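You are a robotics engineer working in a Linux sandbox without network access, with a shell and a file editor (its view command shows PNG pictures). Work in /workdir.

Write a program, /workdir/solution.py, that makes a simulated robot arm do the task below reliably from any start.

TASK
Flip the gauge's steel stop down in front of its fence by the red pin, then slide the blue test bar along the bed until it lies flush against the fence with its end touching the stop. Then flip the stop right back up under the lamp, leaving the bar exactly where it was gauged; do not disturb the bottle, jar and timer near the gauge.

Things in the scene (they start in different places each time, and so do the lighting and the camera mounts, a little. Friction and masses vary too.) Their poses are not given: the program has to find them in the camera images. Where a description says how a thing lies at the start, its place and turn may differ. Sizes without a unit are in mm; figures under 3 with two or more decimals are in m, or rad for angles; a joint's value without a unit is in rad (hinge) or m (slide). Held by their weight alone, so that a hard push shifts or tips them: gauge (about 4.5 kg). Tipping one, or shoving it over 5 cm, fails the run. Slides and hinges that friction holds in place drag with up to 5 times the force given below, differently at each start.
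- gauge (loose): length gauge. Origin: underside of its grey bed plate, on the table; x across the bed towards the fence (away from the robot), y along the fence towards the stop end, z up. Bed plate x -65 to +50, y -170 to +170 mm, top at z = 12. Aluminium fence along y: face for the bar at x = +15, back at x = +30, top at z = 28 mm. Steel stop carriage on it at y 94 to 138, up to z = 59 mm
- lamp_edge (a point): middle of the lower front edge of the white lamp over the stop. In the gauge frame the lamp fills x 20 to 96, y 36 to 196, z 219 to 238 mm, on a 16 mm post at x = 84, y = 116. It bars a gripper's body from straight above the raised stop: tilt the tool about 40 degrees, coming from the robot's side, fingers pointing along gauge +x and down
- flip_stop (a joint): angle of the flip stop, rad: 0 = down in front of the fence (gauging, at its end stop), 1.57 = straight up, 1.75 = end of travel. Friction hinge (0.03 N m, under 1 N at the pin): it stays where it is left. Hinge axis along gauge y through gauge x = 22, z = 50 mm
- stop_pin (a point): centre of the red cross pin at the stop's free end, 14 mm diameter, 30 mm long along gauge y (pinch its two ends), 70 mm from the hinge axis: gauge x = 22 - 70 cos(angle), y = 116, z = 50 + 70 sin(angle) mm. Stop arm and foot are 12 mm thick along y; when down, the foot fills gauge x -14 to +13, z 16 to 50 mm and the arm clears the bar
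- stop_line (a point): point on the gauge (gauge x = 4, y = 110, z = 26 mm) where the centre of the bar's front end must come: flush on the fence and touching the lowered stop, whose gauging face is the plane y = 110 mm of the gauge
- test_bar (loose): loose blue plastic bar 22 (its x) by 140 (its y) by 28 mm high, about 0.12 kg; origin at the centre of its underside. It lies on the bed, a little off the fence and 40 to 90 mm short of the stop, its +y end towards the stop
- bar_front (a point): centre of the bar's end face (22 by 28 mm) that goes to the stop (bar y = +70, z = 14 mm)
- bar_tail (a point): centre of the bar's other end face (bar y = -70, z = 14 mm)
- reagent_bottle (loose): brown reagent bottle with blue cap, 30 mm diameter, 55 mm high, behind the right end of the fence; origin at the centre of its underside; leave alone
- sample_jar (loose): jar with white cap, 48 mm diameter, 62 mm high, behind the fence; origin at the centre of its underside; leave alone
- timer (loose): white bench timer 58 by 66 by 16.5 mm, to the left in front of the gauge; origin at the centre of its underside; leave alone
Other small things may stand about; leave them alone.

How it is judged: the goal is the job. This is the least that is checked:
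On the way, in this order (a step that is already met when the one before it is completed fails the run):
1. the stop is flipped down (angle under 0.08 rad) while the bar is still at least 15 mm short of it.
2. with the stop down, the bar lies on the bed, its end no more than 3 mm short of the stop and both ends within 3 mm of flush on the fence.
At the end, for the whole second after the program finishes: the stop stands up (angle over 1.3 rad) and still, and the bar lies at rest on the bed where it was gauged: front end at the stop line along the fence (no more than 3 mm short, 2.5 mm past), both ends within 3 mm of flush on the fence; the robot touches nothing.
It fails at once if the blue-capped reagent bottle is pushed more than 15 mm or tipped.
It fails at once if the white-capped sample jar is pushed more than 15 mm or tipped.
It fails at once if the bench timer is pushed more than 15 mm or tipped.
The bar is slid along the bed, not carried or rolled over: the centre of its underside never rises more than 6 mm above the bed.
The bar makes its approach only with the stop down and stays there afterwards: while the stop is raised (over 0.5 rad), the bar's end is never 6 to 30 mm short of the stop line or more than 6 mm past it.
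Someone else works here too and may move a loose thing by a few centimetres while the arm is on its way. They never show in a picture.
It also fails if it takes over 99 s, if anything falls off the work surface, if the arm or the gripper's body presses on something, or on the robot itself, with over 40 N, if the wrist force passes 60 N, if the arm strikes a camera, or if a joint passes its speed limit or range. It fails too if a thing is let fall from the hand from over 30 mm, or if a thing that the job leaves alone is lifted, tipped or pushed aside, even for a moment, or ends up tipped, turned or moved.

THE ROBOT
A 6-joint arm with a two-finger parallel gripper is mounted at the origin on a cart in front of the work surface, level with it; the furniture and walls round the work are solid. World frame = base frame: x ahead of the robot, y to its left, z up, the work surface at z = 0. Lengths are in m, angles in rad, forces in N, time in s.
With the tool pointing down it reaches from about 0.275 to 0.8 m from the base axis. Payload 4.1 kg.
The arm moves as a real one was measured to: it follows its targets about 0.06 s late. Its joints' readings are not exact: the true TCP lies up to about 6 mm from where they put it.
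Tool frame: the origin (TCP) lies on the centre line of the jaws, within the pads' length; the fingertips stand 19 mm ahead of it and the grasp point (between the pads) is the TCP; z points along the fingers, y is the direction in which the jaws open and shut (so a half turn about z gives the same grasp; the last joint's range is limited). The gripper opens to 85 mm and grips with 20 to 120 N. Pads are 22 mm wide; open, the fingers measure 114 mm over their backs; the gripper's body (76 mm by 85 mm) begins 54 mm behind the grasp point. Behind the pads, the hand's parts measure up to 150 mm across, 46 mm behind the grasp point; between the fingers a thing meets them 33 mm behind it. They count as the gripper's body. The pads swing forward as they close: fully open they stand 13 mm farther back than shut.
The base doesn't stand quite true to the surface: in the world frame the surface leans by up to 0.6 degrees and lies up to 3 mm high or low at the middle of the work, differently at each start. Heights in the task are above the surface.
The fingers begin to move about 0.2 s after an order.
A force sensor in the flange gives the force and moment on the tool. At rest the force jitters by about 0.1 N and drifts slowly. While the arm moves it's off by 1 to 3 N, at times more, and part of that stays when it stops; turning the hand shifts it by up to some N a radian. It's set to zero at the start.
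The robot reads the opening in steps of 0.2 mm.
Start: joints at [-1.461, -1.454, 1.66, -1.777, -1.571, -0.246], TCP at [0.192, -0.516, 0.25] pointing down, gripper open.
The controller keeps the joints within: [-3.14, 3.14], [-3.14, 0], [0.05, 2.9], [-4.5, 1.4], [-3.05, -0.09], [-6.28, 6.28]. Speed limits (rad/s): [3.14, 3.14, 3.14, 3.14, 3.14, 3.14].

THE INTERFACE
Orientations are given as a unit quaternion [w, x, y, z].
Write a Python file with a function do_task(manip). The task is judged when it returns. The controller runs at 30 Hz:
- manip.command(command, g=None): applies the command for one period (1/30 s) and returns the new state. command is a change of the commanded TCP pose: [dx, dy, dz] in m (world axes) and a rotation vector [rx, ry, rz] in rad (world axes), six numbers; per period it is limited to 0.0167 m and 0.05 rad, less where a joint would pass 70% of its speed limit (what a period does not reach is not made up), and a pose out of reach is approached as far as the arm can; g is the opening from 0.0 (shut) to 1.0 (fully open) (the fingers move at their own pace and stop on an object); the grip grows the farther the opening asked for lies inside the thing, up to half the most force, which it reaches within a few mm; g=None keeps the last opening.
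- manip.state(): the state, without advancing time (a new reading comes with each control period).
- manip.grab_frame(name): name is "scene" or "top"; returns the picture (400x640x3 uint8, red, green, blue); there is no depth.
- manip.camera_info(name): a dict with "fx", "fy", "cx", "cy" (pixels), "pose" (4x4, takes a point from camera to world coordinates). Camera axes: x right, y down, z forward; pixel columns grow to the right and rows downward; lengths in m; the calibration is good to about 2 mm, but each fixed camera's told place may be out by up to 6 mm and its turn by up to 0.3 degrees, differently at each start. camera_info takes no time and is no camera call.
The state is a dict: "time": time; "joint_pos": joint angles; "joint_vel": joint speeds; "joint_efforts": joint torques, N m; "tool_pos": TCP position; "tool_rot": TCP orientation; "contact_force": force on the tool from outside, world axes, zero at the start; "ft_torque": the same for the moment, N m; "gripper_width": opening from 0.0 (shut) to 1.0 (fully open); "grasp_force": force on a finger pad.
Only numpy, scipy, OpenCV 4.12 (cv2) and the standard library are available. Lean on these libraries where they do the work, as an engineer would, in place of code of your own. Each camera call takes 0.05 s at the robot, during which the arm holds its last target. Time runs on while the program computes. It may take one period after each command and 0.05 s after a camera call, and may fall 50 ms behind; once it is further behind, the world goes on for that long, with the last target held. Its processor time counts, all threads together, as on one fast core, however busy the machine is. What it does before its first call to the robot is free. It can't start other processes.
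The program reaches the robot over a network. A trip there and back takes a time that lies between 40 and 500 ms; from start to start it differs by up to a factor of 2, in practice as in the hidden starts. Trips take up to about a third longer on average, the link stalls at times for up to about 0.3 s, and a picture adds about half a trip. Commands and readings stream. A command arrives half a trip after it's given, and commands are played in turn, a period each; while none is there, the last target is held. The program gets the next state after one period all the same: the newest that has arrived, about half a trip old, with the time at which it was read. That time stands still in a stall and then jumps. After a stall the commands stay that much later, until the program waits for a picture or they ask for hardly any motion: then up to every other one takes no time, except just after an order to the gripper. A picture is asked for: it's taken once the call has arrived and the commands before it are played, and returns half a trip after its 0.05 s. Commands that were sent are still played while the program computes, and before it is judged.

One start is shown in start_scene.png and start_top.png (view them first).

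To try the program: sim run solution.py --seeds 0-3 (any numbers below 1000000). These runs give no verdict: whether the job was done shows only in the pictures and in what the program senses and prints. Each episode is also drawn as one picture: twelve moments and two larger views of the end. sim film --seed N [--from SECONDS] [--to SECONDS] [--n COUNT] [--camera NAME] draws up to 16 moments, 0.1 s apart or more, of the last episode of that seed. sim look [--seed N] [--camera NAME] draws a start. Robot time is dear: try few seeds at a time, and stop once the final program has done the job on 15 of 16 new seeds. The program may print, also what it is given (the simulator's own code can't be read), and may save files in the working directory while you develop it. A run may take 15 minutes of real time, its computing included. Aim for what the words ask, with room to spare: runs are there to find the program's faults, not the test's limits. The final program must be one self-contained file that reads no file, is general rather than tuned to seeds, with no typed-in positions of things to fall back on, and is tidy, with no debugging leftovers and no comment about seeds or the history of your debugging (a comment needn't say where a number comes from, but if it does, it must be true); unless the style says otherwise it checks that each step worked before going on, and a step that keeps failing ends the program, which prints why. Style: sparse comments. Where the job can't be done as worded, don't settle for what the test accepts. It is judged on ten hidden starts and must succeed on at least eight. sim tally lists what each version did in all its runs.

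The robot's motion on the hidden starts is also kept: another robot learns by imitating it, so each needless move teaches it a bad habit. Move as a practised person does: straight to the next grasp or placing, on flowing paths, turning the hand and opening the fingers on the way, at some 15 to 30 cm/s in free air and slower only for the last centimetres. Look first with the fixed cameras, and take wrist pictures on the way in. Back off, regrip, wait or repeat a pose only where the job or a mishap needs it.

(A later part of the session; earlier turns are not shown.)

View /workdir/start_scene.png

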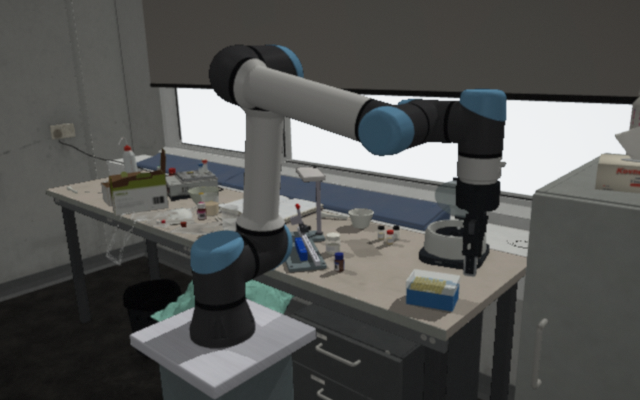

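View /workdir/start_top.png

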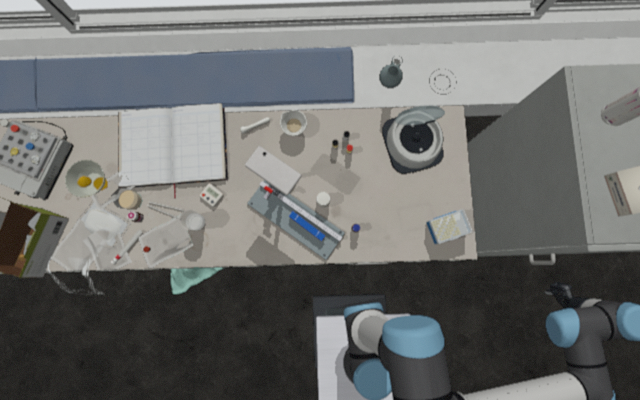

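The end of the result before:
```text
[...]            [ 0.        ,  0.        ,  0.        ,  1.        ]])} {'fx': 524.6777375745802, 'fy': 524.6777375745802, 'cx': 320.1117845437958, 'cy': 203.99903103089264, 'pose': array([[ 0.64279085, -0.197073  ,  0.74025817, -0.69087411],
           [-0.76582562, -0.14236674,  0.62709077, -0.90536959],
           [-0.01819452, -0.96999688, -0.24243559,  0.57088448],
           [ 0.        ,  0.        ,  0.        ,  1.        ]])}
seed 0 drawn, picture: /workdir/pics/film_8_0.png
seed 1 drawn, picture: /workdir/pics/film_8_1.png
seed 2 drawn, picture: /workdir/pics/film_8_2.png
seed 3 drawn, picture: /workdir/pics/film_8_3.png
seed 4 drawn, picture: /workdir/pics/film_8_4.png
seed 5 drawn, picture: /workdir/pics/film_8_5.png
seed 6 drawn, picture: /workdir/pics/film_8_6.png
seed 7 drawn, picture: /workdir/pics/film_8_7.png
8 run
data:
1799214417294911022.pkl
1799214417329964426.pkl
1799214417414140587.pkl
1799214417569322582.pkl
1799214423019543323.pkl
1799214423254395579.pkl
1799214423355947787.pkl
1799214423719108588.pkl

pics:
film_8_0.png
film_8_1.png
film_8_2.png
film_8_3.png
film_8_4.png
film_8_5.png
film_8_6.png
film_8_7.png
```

```bash
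cd /workdir/data; mv 1799214417329964426.pkl s0.pkl; mv 1799214417569322582.pkl s1.pkl; mv 1799214417294911022.pkl s2.pkl; mv 1799214417414140587.pkl s3.pkl; mv 1799214423019543323.pkl s4.pkl; mv 1799214423355947787.pkl s5.pkl; mv 1799214423254395579.pkl s6.pkl; mv 1799214423719108588.pkl s7.pkl; cd ..
cat > v.py <<'E'
import pickle,cv2,numpy as np
T=[];S=[]
for i in range(8):
    d=pickle.load(open(f'data/s{i}.pkl','rb'))
    T.append(cv2.resize(d['top'][120:280,200:400],None,fx=4,fy=4,interpolation=cv2.INTER_CUBIC))
    S.append(cv2.resize(d['scene'][150:310,220:420],None,fx=4,fy=4,interpolation=cv2.INTER_CUBIC))
    print(np.std(d['top'].astype(float)-d['top2']))
for n,A in(('t',T),('s',S)):
  for k in (0,1):
    B=A[4*k:4*k+4]
    cv2.imwrite(f'{n}{k}.png',np.vstack([np.hstack(B[:2]),np.hstack(B[2:])])[...,::-1])
E
python3 v.py
```

View /workdir/t0.png

View /workdir/t1.png

View /workdir/s0.png

View /workdir/pics/film_8_0.png

```text
2.2682131739713176
2.3036528397759097
2.2928091970766236
2.2733624663961325
2.3547992162021014
2.385848349539095
2.4849580352726224
2.5406924532353545
```

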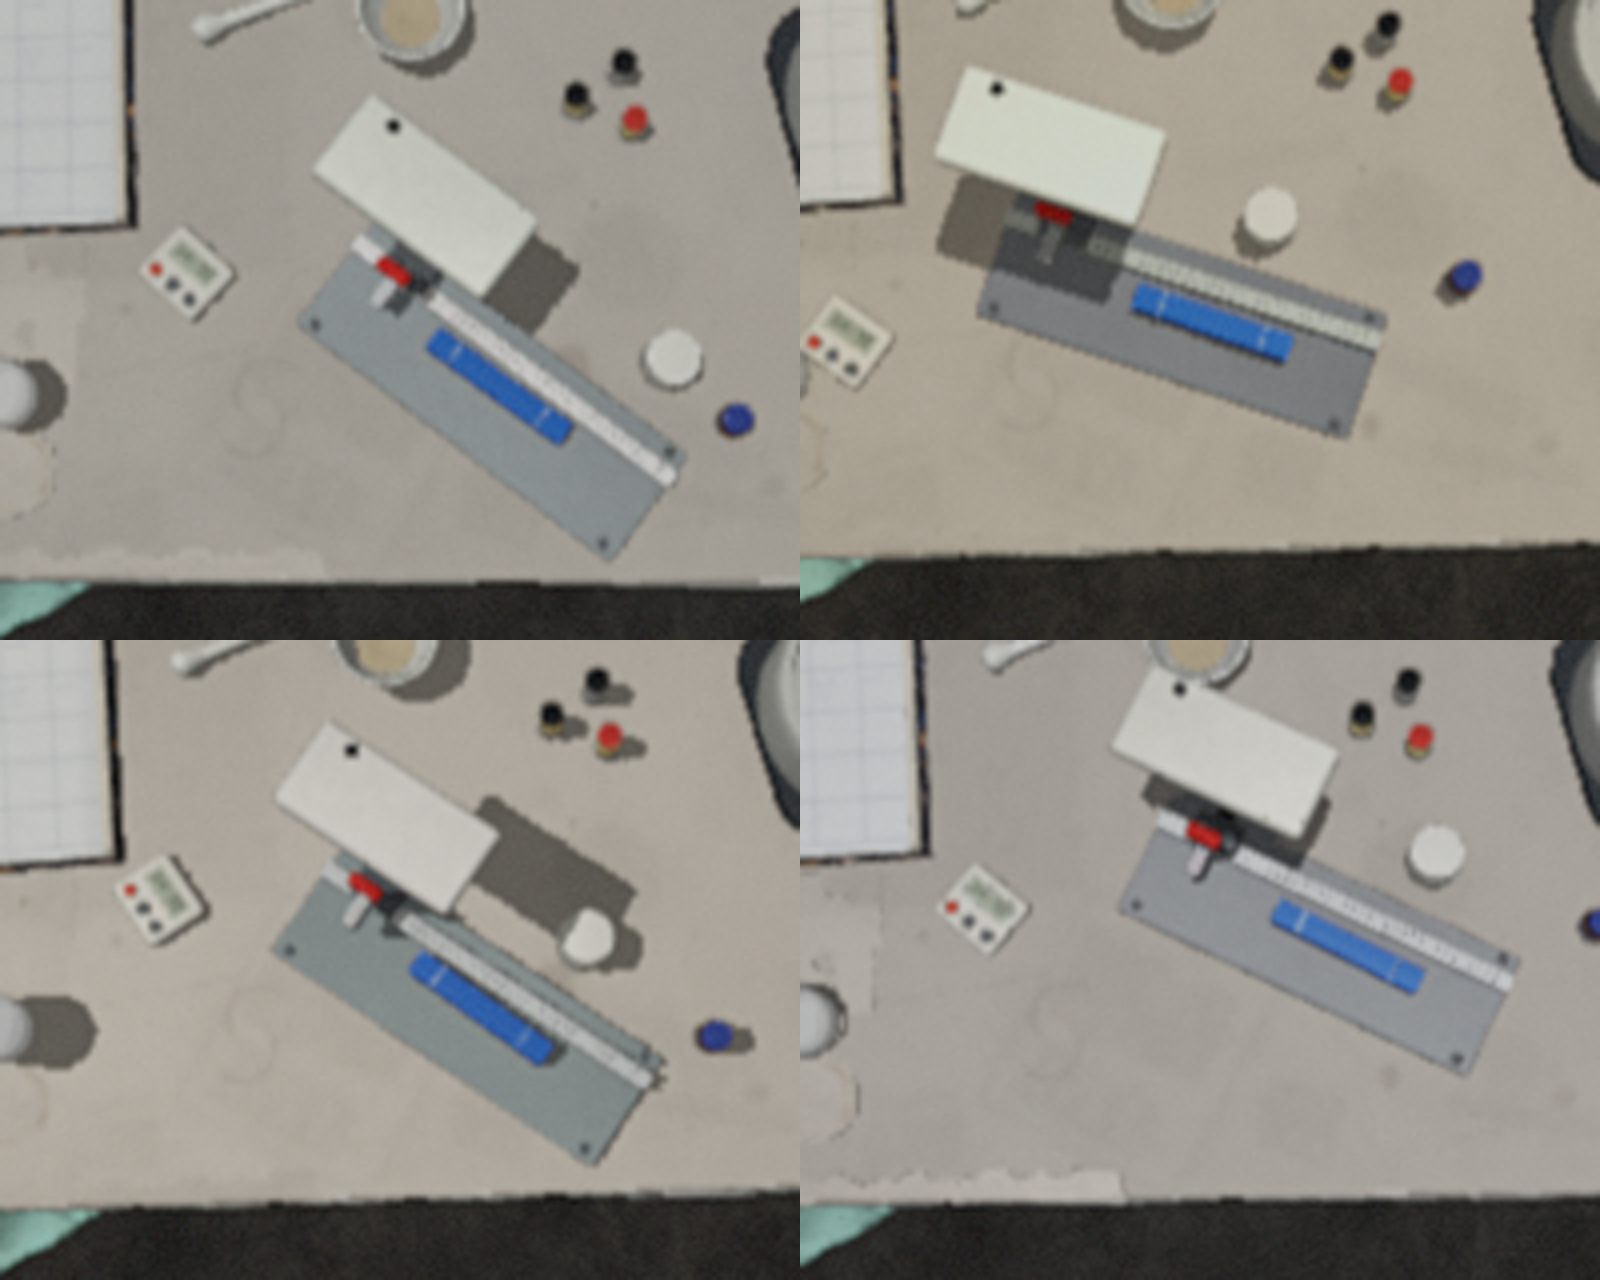

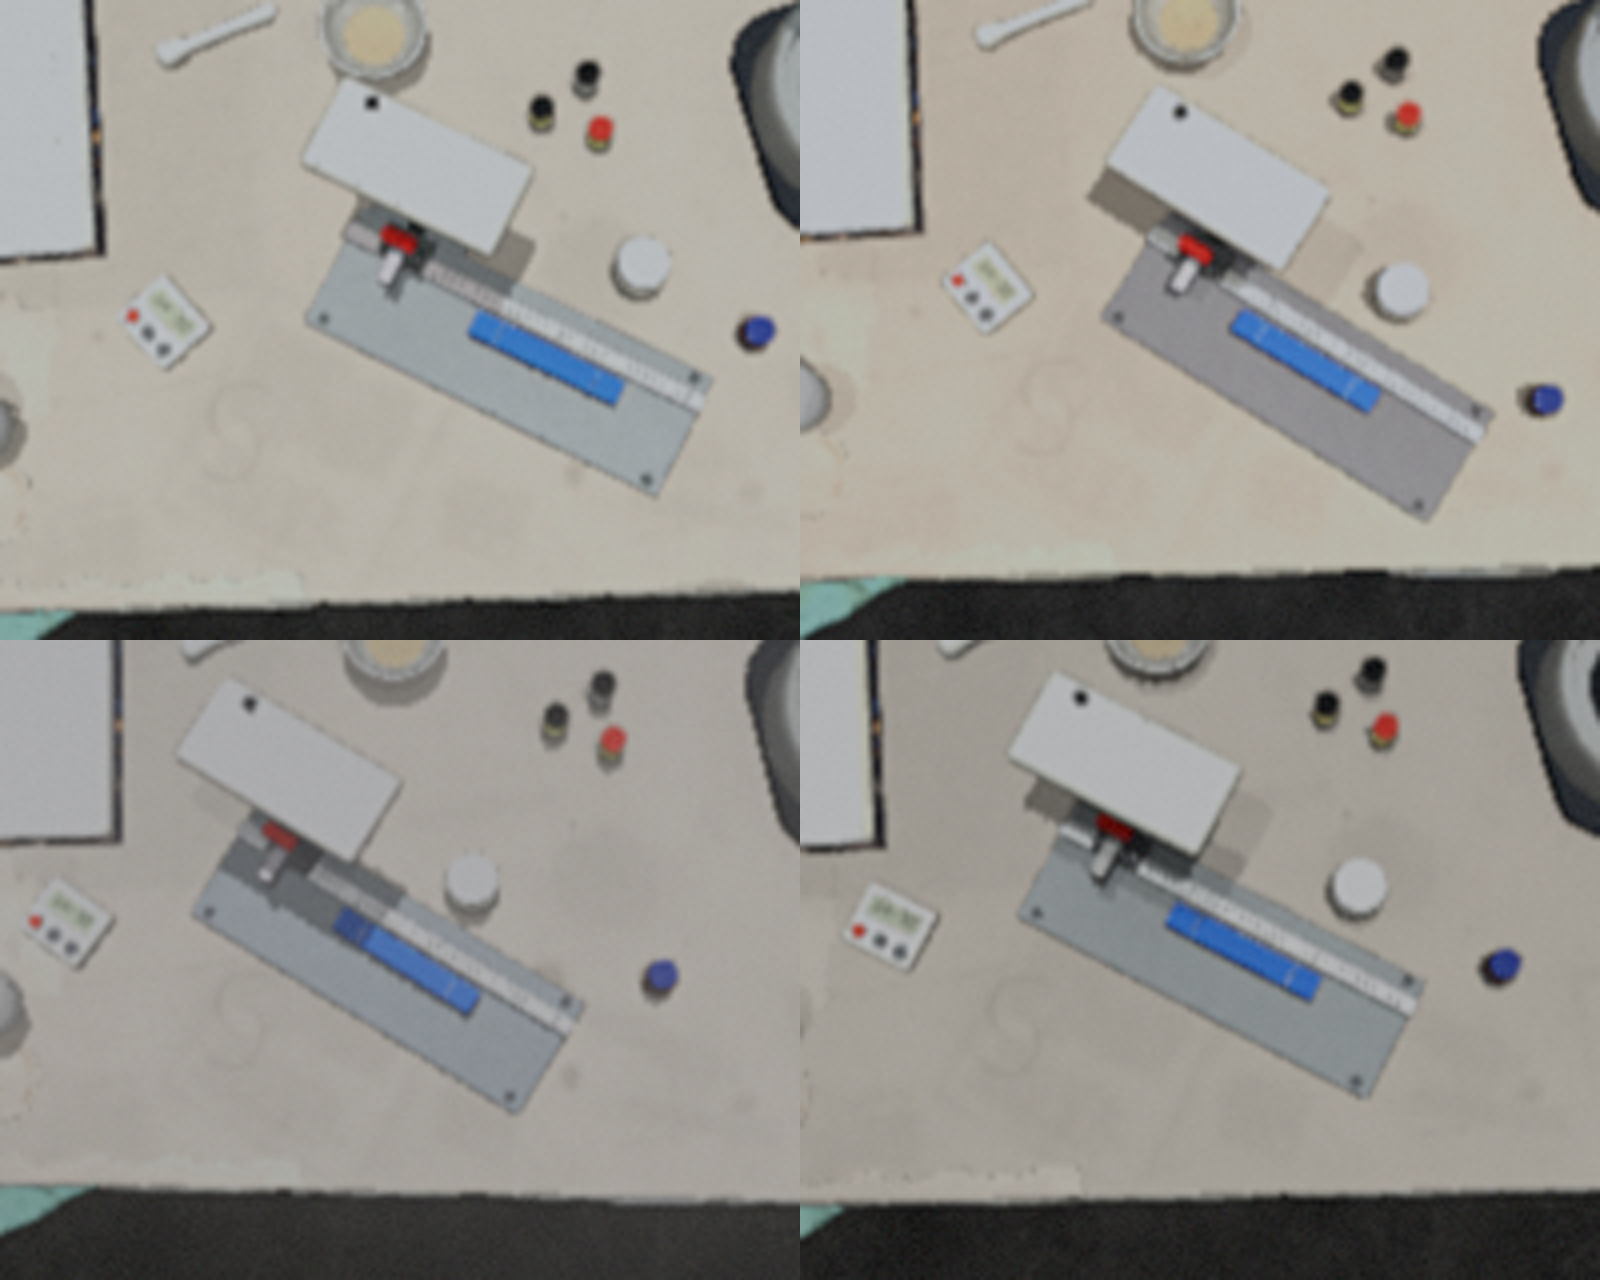

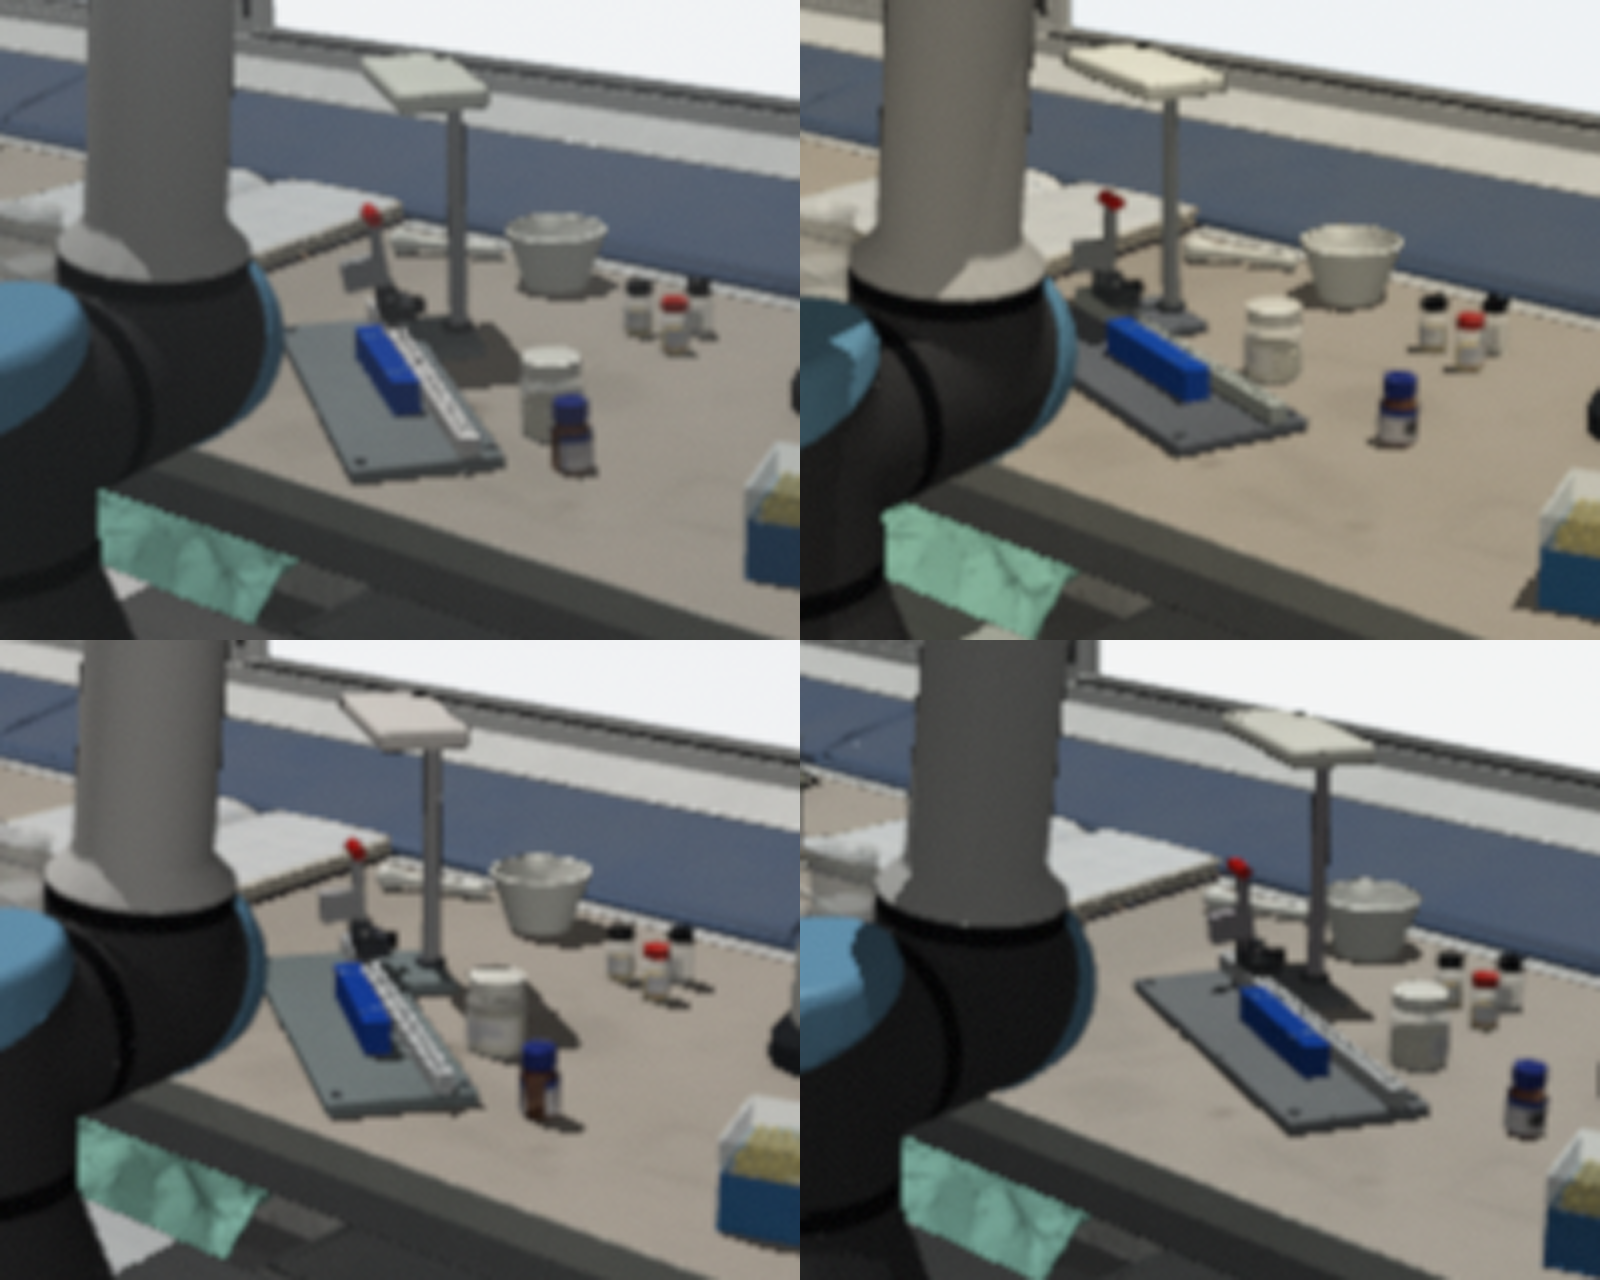

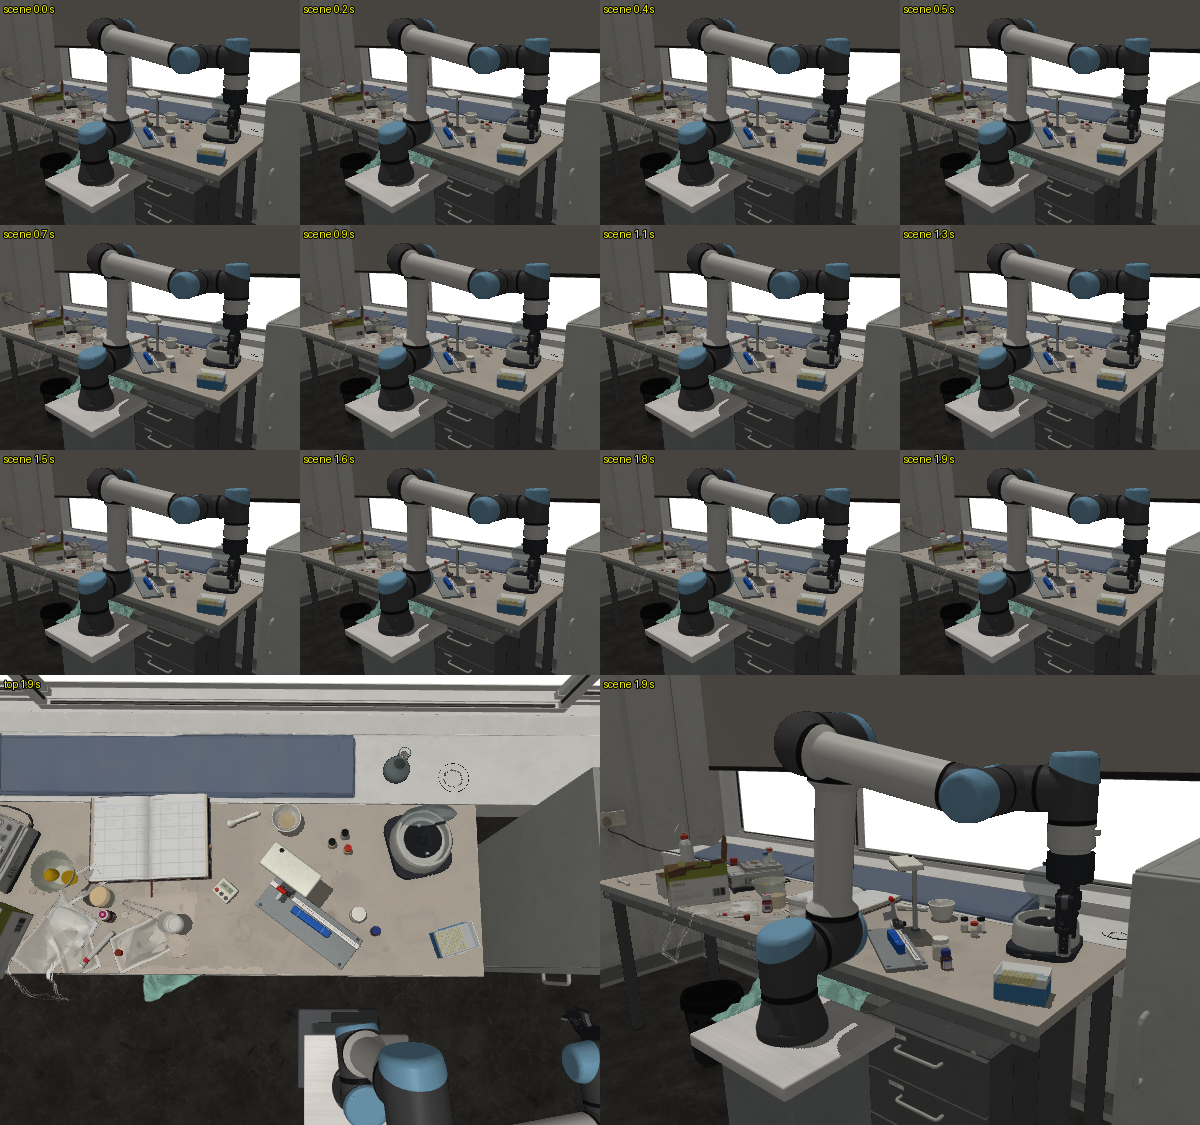

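```bash
cd /workdir; cat > vis.py <<'E'
"""Gauge the blue bar: flip the stop down, seat the bar against fence and stop, flip the stop up."""
from dataclasses import dataclass

import cv2
import numpy as np
from scipy.interpolate import BPoly
from scipy.ndimage import map_coordinates
from scipy.optimize import least_squares
from scipy.spatial.transform import Rotation

cv2.setNumThreads(1)

MM = 1e-3
X, Y, Z = np.eye(3)

# Gauge frame
BED_Z = 12 * MM
FENCE_X = 15 * MM
STOP_Y = 110 * MM
HINGE = np.array([22, 116, 50]) * MM
PIN_RADIUS = 70 * MM
PIN_LENGTH = 30 * MM
BAR_SIZE = np.array([22, 140, 28]) * MM


class StepFailed(Exception):
    pass


def turn(yaw):
    c, s = np.cos(yaw), np.sin(yaw)
    return np.array([[c, -s, 0], [s, c, 0], [0, 0, 1]])


@dataclass
class Frame:
    """An upright frame in the world."""
    origin: np.ndarray
    yaw: float

    def world(self, points):
        return points @ turn(self.yaw).T + self.origin

    def local(self, points):
        return (points - self.origin) @ turn(self.yaw)


def pin_at(angle):
    return HINGE + PIN_RADIUS * np.array([-np.cos(angle), 0, np.sin(angle)])


# ---------------------------------------------------------------- vision

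def edge_samples(segments, spacing):
    """Points along segments given in mm, and the direction of the edge at each."""
    points, directions = [], []
    for a, b in np.array(segments, float):
        length = np.linalg.norm(b - a)
        count = max(3, int(length / spacing))
        points.append(a + np.outer(np.linspace(5, length - 5, count), (b - a) / length))
        directions.append(np.tile((b - a) / length, (count, 1)))
    return np.vstack(points) * MM, np.vstack(directions)


def rectangle(x0, x1, y0, y1, z):
    corners = [(x0, y0, z), (x1, y0, z), (x1, y1, z), (x0, y1, z)]
    return list(zip(corners, corners[1:] + corners[:1]))


GAUGE_EDGES = edge_samples(
    [((-65, -170, 12), (-65, 170, 12)), ((50, -170, 12), (50, 30, 12)),
     ((-65, -170, 12), (50, -170, 12)), ((-65, 170, 12), (15, 170, 12)),
     ((15, -170, 28), (15, 85, 28)), ((30, -170, 28), (30, 85, 28))]
    + rectangle(20, 96, 36, 196, 238), spacing=8)
BAR_EDGES = edge_samples(rectangle(-11, 11, -70, 70, 28), spacing=4)


class View:
    """One picture with its calibration."""

    def __init__(self, image, info):
        self.image = image.astype(np.float32)
        self.focal = np.array([info["fx"], info["fy"]])
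        self.centre = np.array([info["cx"], info["cy"]])
        pose = np.asarray(info["pose"])
        self.rot, self.eye = pose[:3, :3], pose[:3, 3]

    def project(self, points):
        p = (points - self.eye) @ self.rot
        return p[..., :2] / p[..., 2:] * self.focal + self.centre

    def on_plane(self, pixels, z):
        p = (pixels - self.centre) / self.focal
        rays = p @ self.rot[:, :2].T + self.rot[:, 2]
        return self.eye + rays * (z - self.eye[2]) / rays[..., 2:]

    def sample(self, pixels):
        return cv2.remap(self.image, pixels.astype(np.float32), None, cv2.INTER_CUBIC)

    def blobs(self, channel, threshold):
        """Pixels of each patch in which one colour channel dominates."""
        planes = list(cv2.split(self.image))
        own = planes.pop(channel)
        mask = (own - np.maximum(*planes)) / (own + 20) > threshold
        count, labels, stats, _ = cv2.connectedComponentsWithStats(mask.astype(np.uint8))
        return [np.argwhere(labels[y:y + h, x:x + w] == i)[:, ::-1] + (x, y)
                for i, (x, y, w, h, area) in enumerate(stats) if i and 6 <= area <= 1500]

    def edge_pixels(self, frame, edges):
        points, directions = edges
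        pixels = self.project(frame.world(points))
        along = self.project(frame.world(points + MM * directions)) - pixels
        normals = along[:, ::-1] * (1, -1)
        return pixels, normals / np.linalg.norm(normals, axis=1, keepdims=True)

    def contrast(self, pixels, normals):
        step = self.sample(pixels + 0.7 * normals) - self.sample(pixels - 0.7 * normals)
        return np.linalg.norm(step, axis=-1)

    def fit_edges(self, frame, edges):
        """Snap a model's edges to the picture. Returns the frame and which samples found an edge."""
        def posed(q):
            return Frame(np.array([q[0], q[1], frame.origin[2]]), q[2])

        q = np.r_[frame.origin[:2], frame.yaw]
        for reach in (2.2, 1.5, 1.2):
            pixels, normals = self.edge_pixels(posed(q), edges)
            offsets = np.linspace(-reach, reach, 25)
            contrast = self.contrast(pixels + offsets[:, None, None] * normals, normals)
            peak = contrast.argmax(axis=0)
            seen = (peak > 0) & (peak < len(offsets) - 1) & (contrast.max(axis=0) > 9)
            found = pixels + offsets[peak, None] * normals

            def misfit(q):
                return seen * np.sum((self.project(posed(q).world(edges[0])) - found) * normals, axis=1)

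            q = least_squares(misfit, q, loss="cauchy", f_scale=0.4, x_scale=(MM, MM, 0.01), max_nfev=8).x
        return posed(q), seen & (np.abs(misfit(q)) < 0.6)


def find_bar(top):
    """The bar's frame, with +x pointing away from the robot, or None."""
    for pixels in top.blobs(2, 0.25):
        points = top.on_plane(pixels, BED_Z + BAR_SIZE[2])[:, :2]
        centre, sides, degrees = cv2.minAreaRect(points.astype(np.float32))
        if abs(max(sides) - BAR_SIZE[1]) < 12 * MM and abs(min(sides) - BAR_SIZE[0]) < 10 * MM:
            yaw = np.radians(degrees) + (np.pi / 2 if sides[0] > sides[1] else 0)
            yaw = (yaw + np.pi / 2) % np.pi - np.pi / 2
            return top.fit_edges(Frame(np.r_[centre, BED_Z], yaw), BAR_EDGES)[0]
    return None


def find_gauge(top, guess):
    """Search round a guess for the gauge's outline. Returns its frame, or None."""
    grid = np.mgrid[-60:61:3, -75:76:3, 0:1].reshape(3, -1).T * MM
    sparse = GAUGE_EDGES[0][::3], GAUGE_EDGES[1][::3]
    best, best_score = guess, -1
    for yaw in guess.yaw + np.radians(np.arange(-12, 12.1, 1.5)):
        frame = Frame(guess.origin, yaw)
        _, normals = top.edge_pixels(frame, sparse)
        pixels = top.project(frame.world(grid[:, None] + sparse[0]))
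        score = np.minimum(top.contrast(pixels, normals), 25).mean(axis=1)
        if score.max() > best_score:
            best, best_score = Frame(frame.world(grid[score.argmax()]), yaw), score.max()
    gauge, seen = top.fit_edges(best, GAUGE_EDGES)
    return gauge, seen
E
cat > tv.py <<'E'
from vis import *
import pickle,time
T=[]
for i in range(8):
    d=pickle.load(open(f'data/s{i}.pkl','rb'))
    t=time.process_time()
    top=View(d['top'],d['top_i']); sc=View(d['scene'],d['scene_i'])
    b=find_bar(top); t1=time.process_time()
    g,seen=find_gauge(top,Frame(b.world(np.array([5,25,-12])*MM),b.yaw)); t2=time.process_time()
    A=np.linspace(0,1.9,191); P=g.world(np.array([pin_at(a) for a in A]))
    out=[]
    for v in(top,sc):
        px=v.project(P); c=min((p.mean(0) for p in v.blobs(0,0.33)),key=lambda c:np.linalg.norm(px[100:]-c,axis=1).min())
        k=np.linalg.norm(px-c,axis=1).argmin()
        if v is top:k0=k
        out+= [A[k],(c-px[k0]).round(2)]
    bc=sc.project(b.world(np.array([0,0,.014]))); c=min((p.mean(0) for p in sc.blobs(2,0.33)),key=lambda c:np.linalg.norm(bc-c))
    print(i,(g.origin*1e3).round(1),round(np.degrees(g.yaw),2),seen.mean().round(2),(g.local(b.origin)*1e3).round(1),round(np.degrees(b.yaw-g.yaw),1),out,(c-bc).round(2),round(t1-t,3),round(t2-t1,3))
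    im=cv2.resize(d['top'][120:280,230:400],None,fx=5,fy=5,interpolation=cv2.INTER_CUBIC)
    for p,s in list(zip(top.project(g.world(GAUGE_EDGES[0])),seen))+[(p,1) for p in top.project(b.world(BAR_EDGES[0]))]:
        cv2.circle(im,tuple(np.round((p-(230,120)+.5)*5-.5).astype(int)),1,(0,255,0) if s else (255,0,0),-1)
    T.append(im)
cv2.imwrite('t0.png',np.vstack([np.hstack([T[0],T[1]]),np.hstack([T[4],T[6]])])[...,::-1])
E
python3 tv.py
```

View /workdir/t0.png

```text
0 [501.9 143.1   0. ] -36.89 0.75 [-4.  -4.1 12. ] 0.3 [np.float64(1.45), array([ 0.01, -0.  ]), np.float64(1.48), array([ 0.23, -1.69])] [ 1.07 -1.71] 0.022 0.33
1 [533.5 222.3   0. ] -19.89 0.79 [ -7.3 -28.4  12. ] -0.4 [np.float64(1.6300000000000001), array([ 0.05, -0.06]), np.float64(1.79), array([ 2.96, -0.46])] [ 3.22 -0.47] 0.013 0.407
2 [504.4 153.4   0. ] -35.39 0.75 [ -5.1 -11.1  12. ] -2.0 [np.float64(1.54), array([-0.36, -0.14]), np.float64(1.42), array([-2.59, -0.47])] [-1.8   0.22] 0.008 0.332
Traceback (most recent call last):
  File "/workdir/tv.py", line 9, in <module>
    g,seen=find_gauge(top,Frame(b.world(np.array([5,25,-12])*MM),b.yaw)); t2=time.process_time()
                                ^^^^^^^
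AttributeError: 'NoneType' object has no attribute 'world'
```

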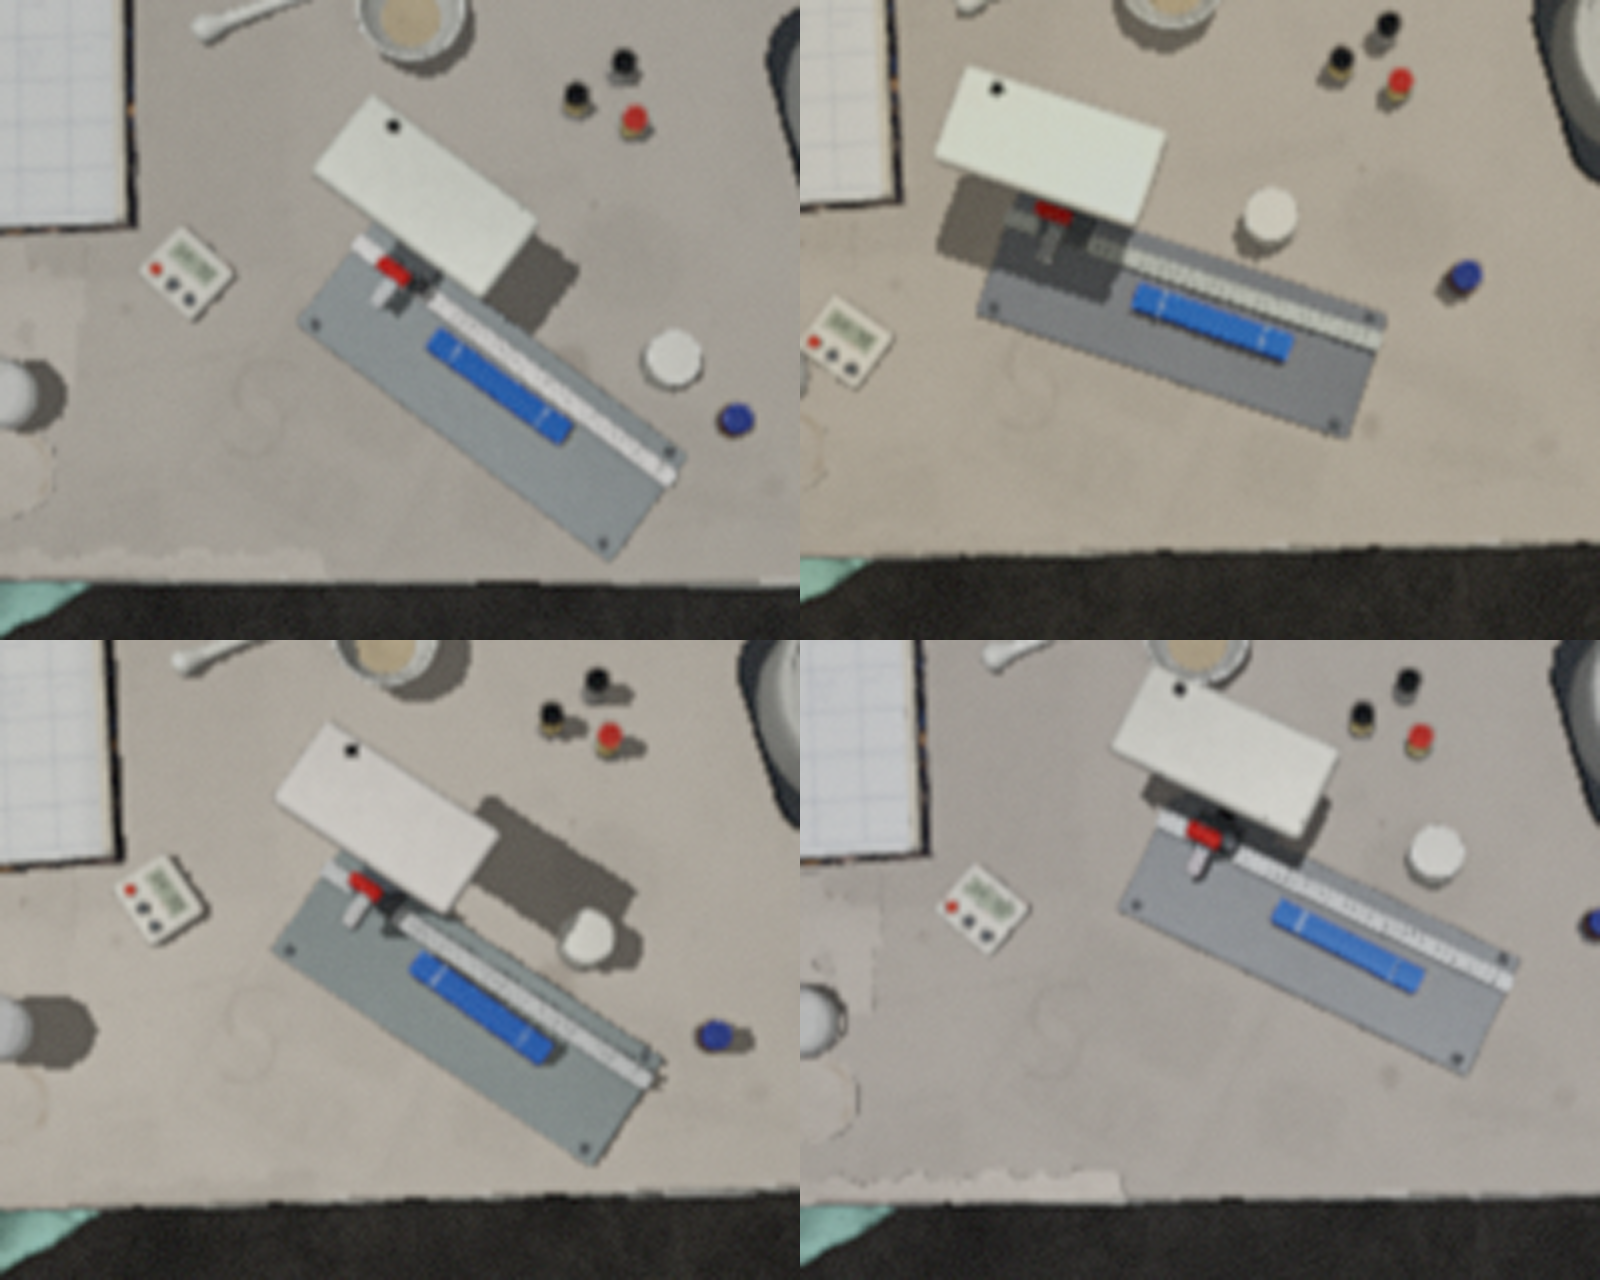

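```bash
cd /workdir; python3 - <<'E'
s=open('vis.py').read()
s=s.replace('''        count, labels, stats, _ = cv2.connectedComponentsWithStats(mask.astype(np.uint8))
''','''        mask = cv2.morphologyEx(mask.astype(np.uint8), cv2.MORPH_CLOSE, np.ones((3, 3)))
        _, labels, stats, _ = cv2.connectedComponentsWithStats(mask)
''')
i=s.index('def find_gauge')
s=s[:i]+'''def find_gauge(top, guess):
    """Search round a guess for the gauge's outline. Returns its frame, or None."""
    grid = np.mgrid[-60:61:3, -66:67:3, 0:1].reshape(3, -1).T * MM
    points, directions = GAUGE_EDGES[0][::2], GAUGE_EDGES[1][::2]
    _, normals = top.edge_pixels(guess, (points, directions))
    du, dv = (cv2.Sobel(top.image, cv2.CV_32F, *order, scale=1 / 8) for order in ((1, 0), (0, 1)))
    groups = []
    for members in (directions[:, 0] == 0, directions[:, 1] == 0):
        nu, nv = normals[members][0]
        strength = cv2.transform(np.abs(cv2.addWeighted(du, nu, dv, nv, 0)), np.ones((1, 3)))
        groups.append((points[members], np.minimum(strength, 25)))
    best, best_score = guess, -1
    for yaw in guess.yaw + np.radians(np.arange(-15, 15.1, 1.5)):
        frame, score = Frame(guess.origin, yaw), 0
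        for members, strength in groups:
            pixels = top.project(frame.world(members)).ravel()
            slopes = [(top.project(frame.world(members + MM * axis)).ravel() - pixels) / MM for axis in (X, Y, Z)]
            shifted = (np.float32(grid) @ np.float32(slopes) + np.float32(pixels)).reshape(len(grid), -1, 2)
            score = score + cv2.remap(strength, shifted, None, cv2.INTER_NEAREST).sum(axis=1)
        if score.max() > best_score:
            best, best_score = Frame(frame.world(grid[score.argmax()]), yaw), score.max()
    gauge, seen = top.fit_edges(best, GAUGE_EDGES)
    return gauge, seen
'''
open('vis.py','w').write(s)
E
sed -i "s/'t0.png'/'fit.png'/" tv.py; OPENBLAS_NUM_THREADS=1 python3 tv.py
```

View /workdir/fit.png

```text
0 [501.9 143.1   0. ] -36.88 0.73 [-4.  -4.1 12. ] 0.3 [np.float64(1.45), array([ 0.02, -0.01]), np.float64(1.48), array([ 0.24, -1.69])] [ 1.1  -1.66] 0.013 0.037
1 [533.5 222.3   0. ] -19.9 0.8 [ -7.3 -28.4  12. ] -0.4 [np.float64(1.6300000000000001), array([ 0.06, -0.05]), np.float64(1.79), array([ 2.96, -0.46])] [ 3.22 -0.47] 0.015 0.036
2 [504.4 153.4   0. ] -35.39 0.75 [ -5.1 -11.1  12. ] -2.0 [np.float64(1.54), array([-0.36, -0.14]), np.float64(1.42), array([-2.59, -0.47])] [-1.73  0.29] 0.009 0.031
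3 [562.6 107.9   0. ] -25.85 0.66 [ -9.8 -27.   12. ] -1.9 [np.float64(1.44), array([0.17, 0.09]), np.float64(1.31), array([-2.5 ,  0.65])] [-1.21  0.8 ] 0.009 0.031
4 [539.7 109.2   0. ] -27.82 0.7 [ -5.1 -32.9  12. ] -0.3 [np.float64(1.58), array([0.24, 0.15]), np.float64(1.55), array([-0.64, -0.69])] [ 2.61 -1.99] 0.008 0.031
5 [512.9 124.9   0. ] -33.08 0.89 [-3.5 -6.3 12. ] 0.1 [np.float64(1.53), array([0.61, 0.41]), np.float64(1.48), array([-0.99,  0.77])] [0.47 0.9 ] 0.011 0.031
6 [538.7 213.3   0. ] -29.75 0.66 [ -2.5 -17.5  12. ] -6.0 [np.float64(1.62), array([-0.65, -0.45]), np.float64(1.55), array([-1.67, -2.25])] [-1.09 -2.47] 0.009 0.029
7 [546.5 165.7   0. ] -28.02 0.72 [ -3.4 -17.6  12. ] 0.2 [np.float64(1.67), array([-0.02, -0.09]), np.float64(1.67), array([-0.02,  0.1 ])] [ 1.17 -0.27] 0.01 0.029
```

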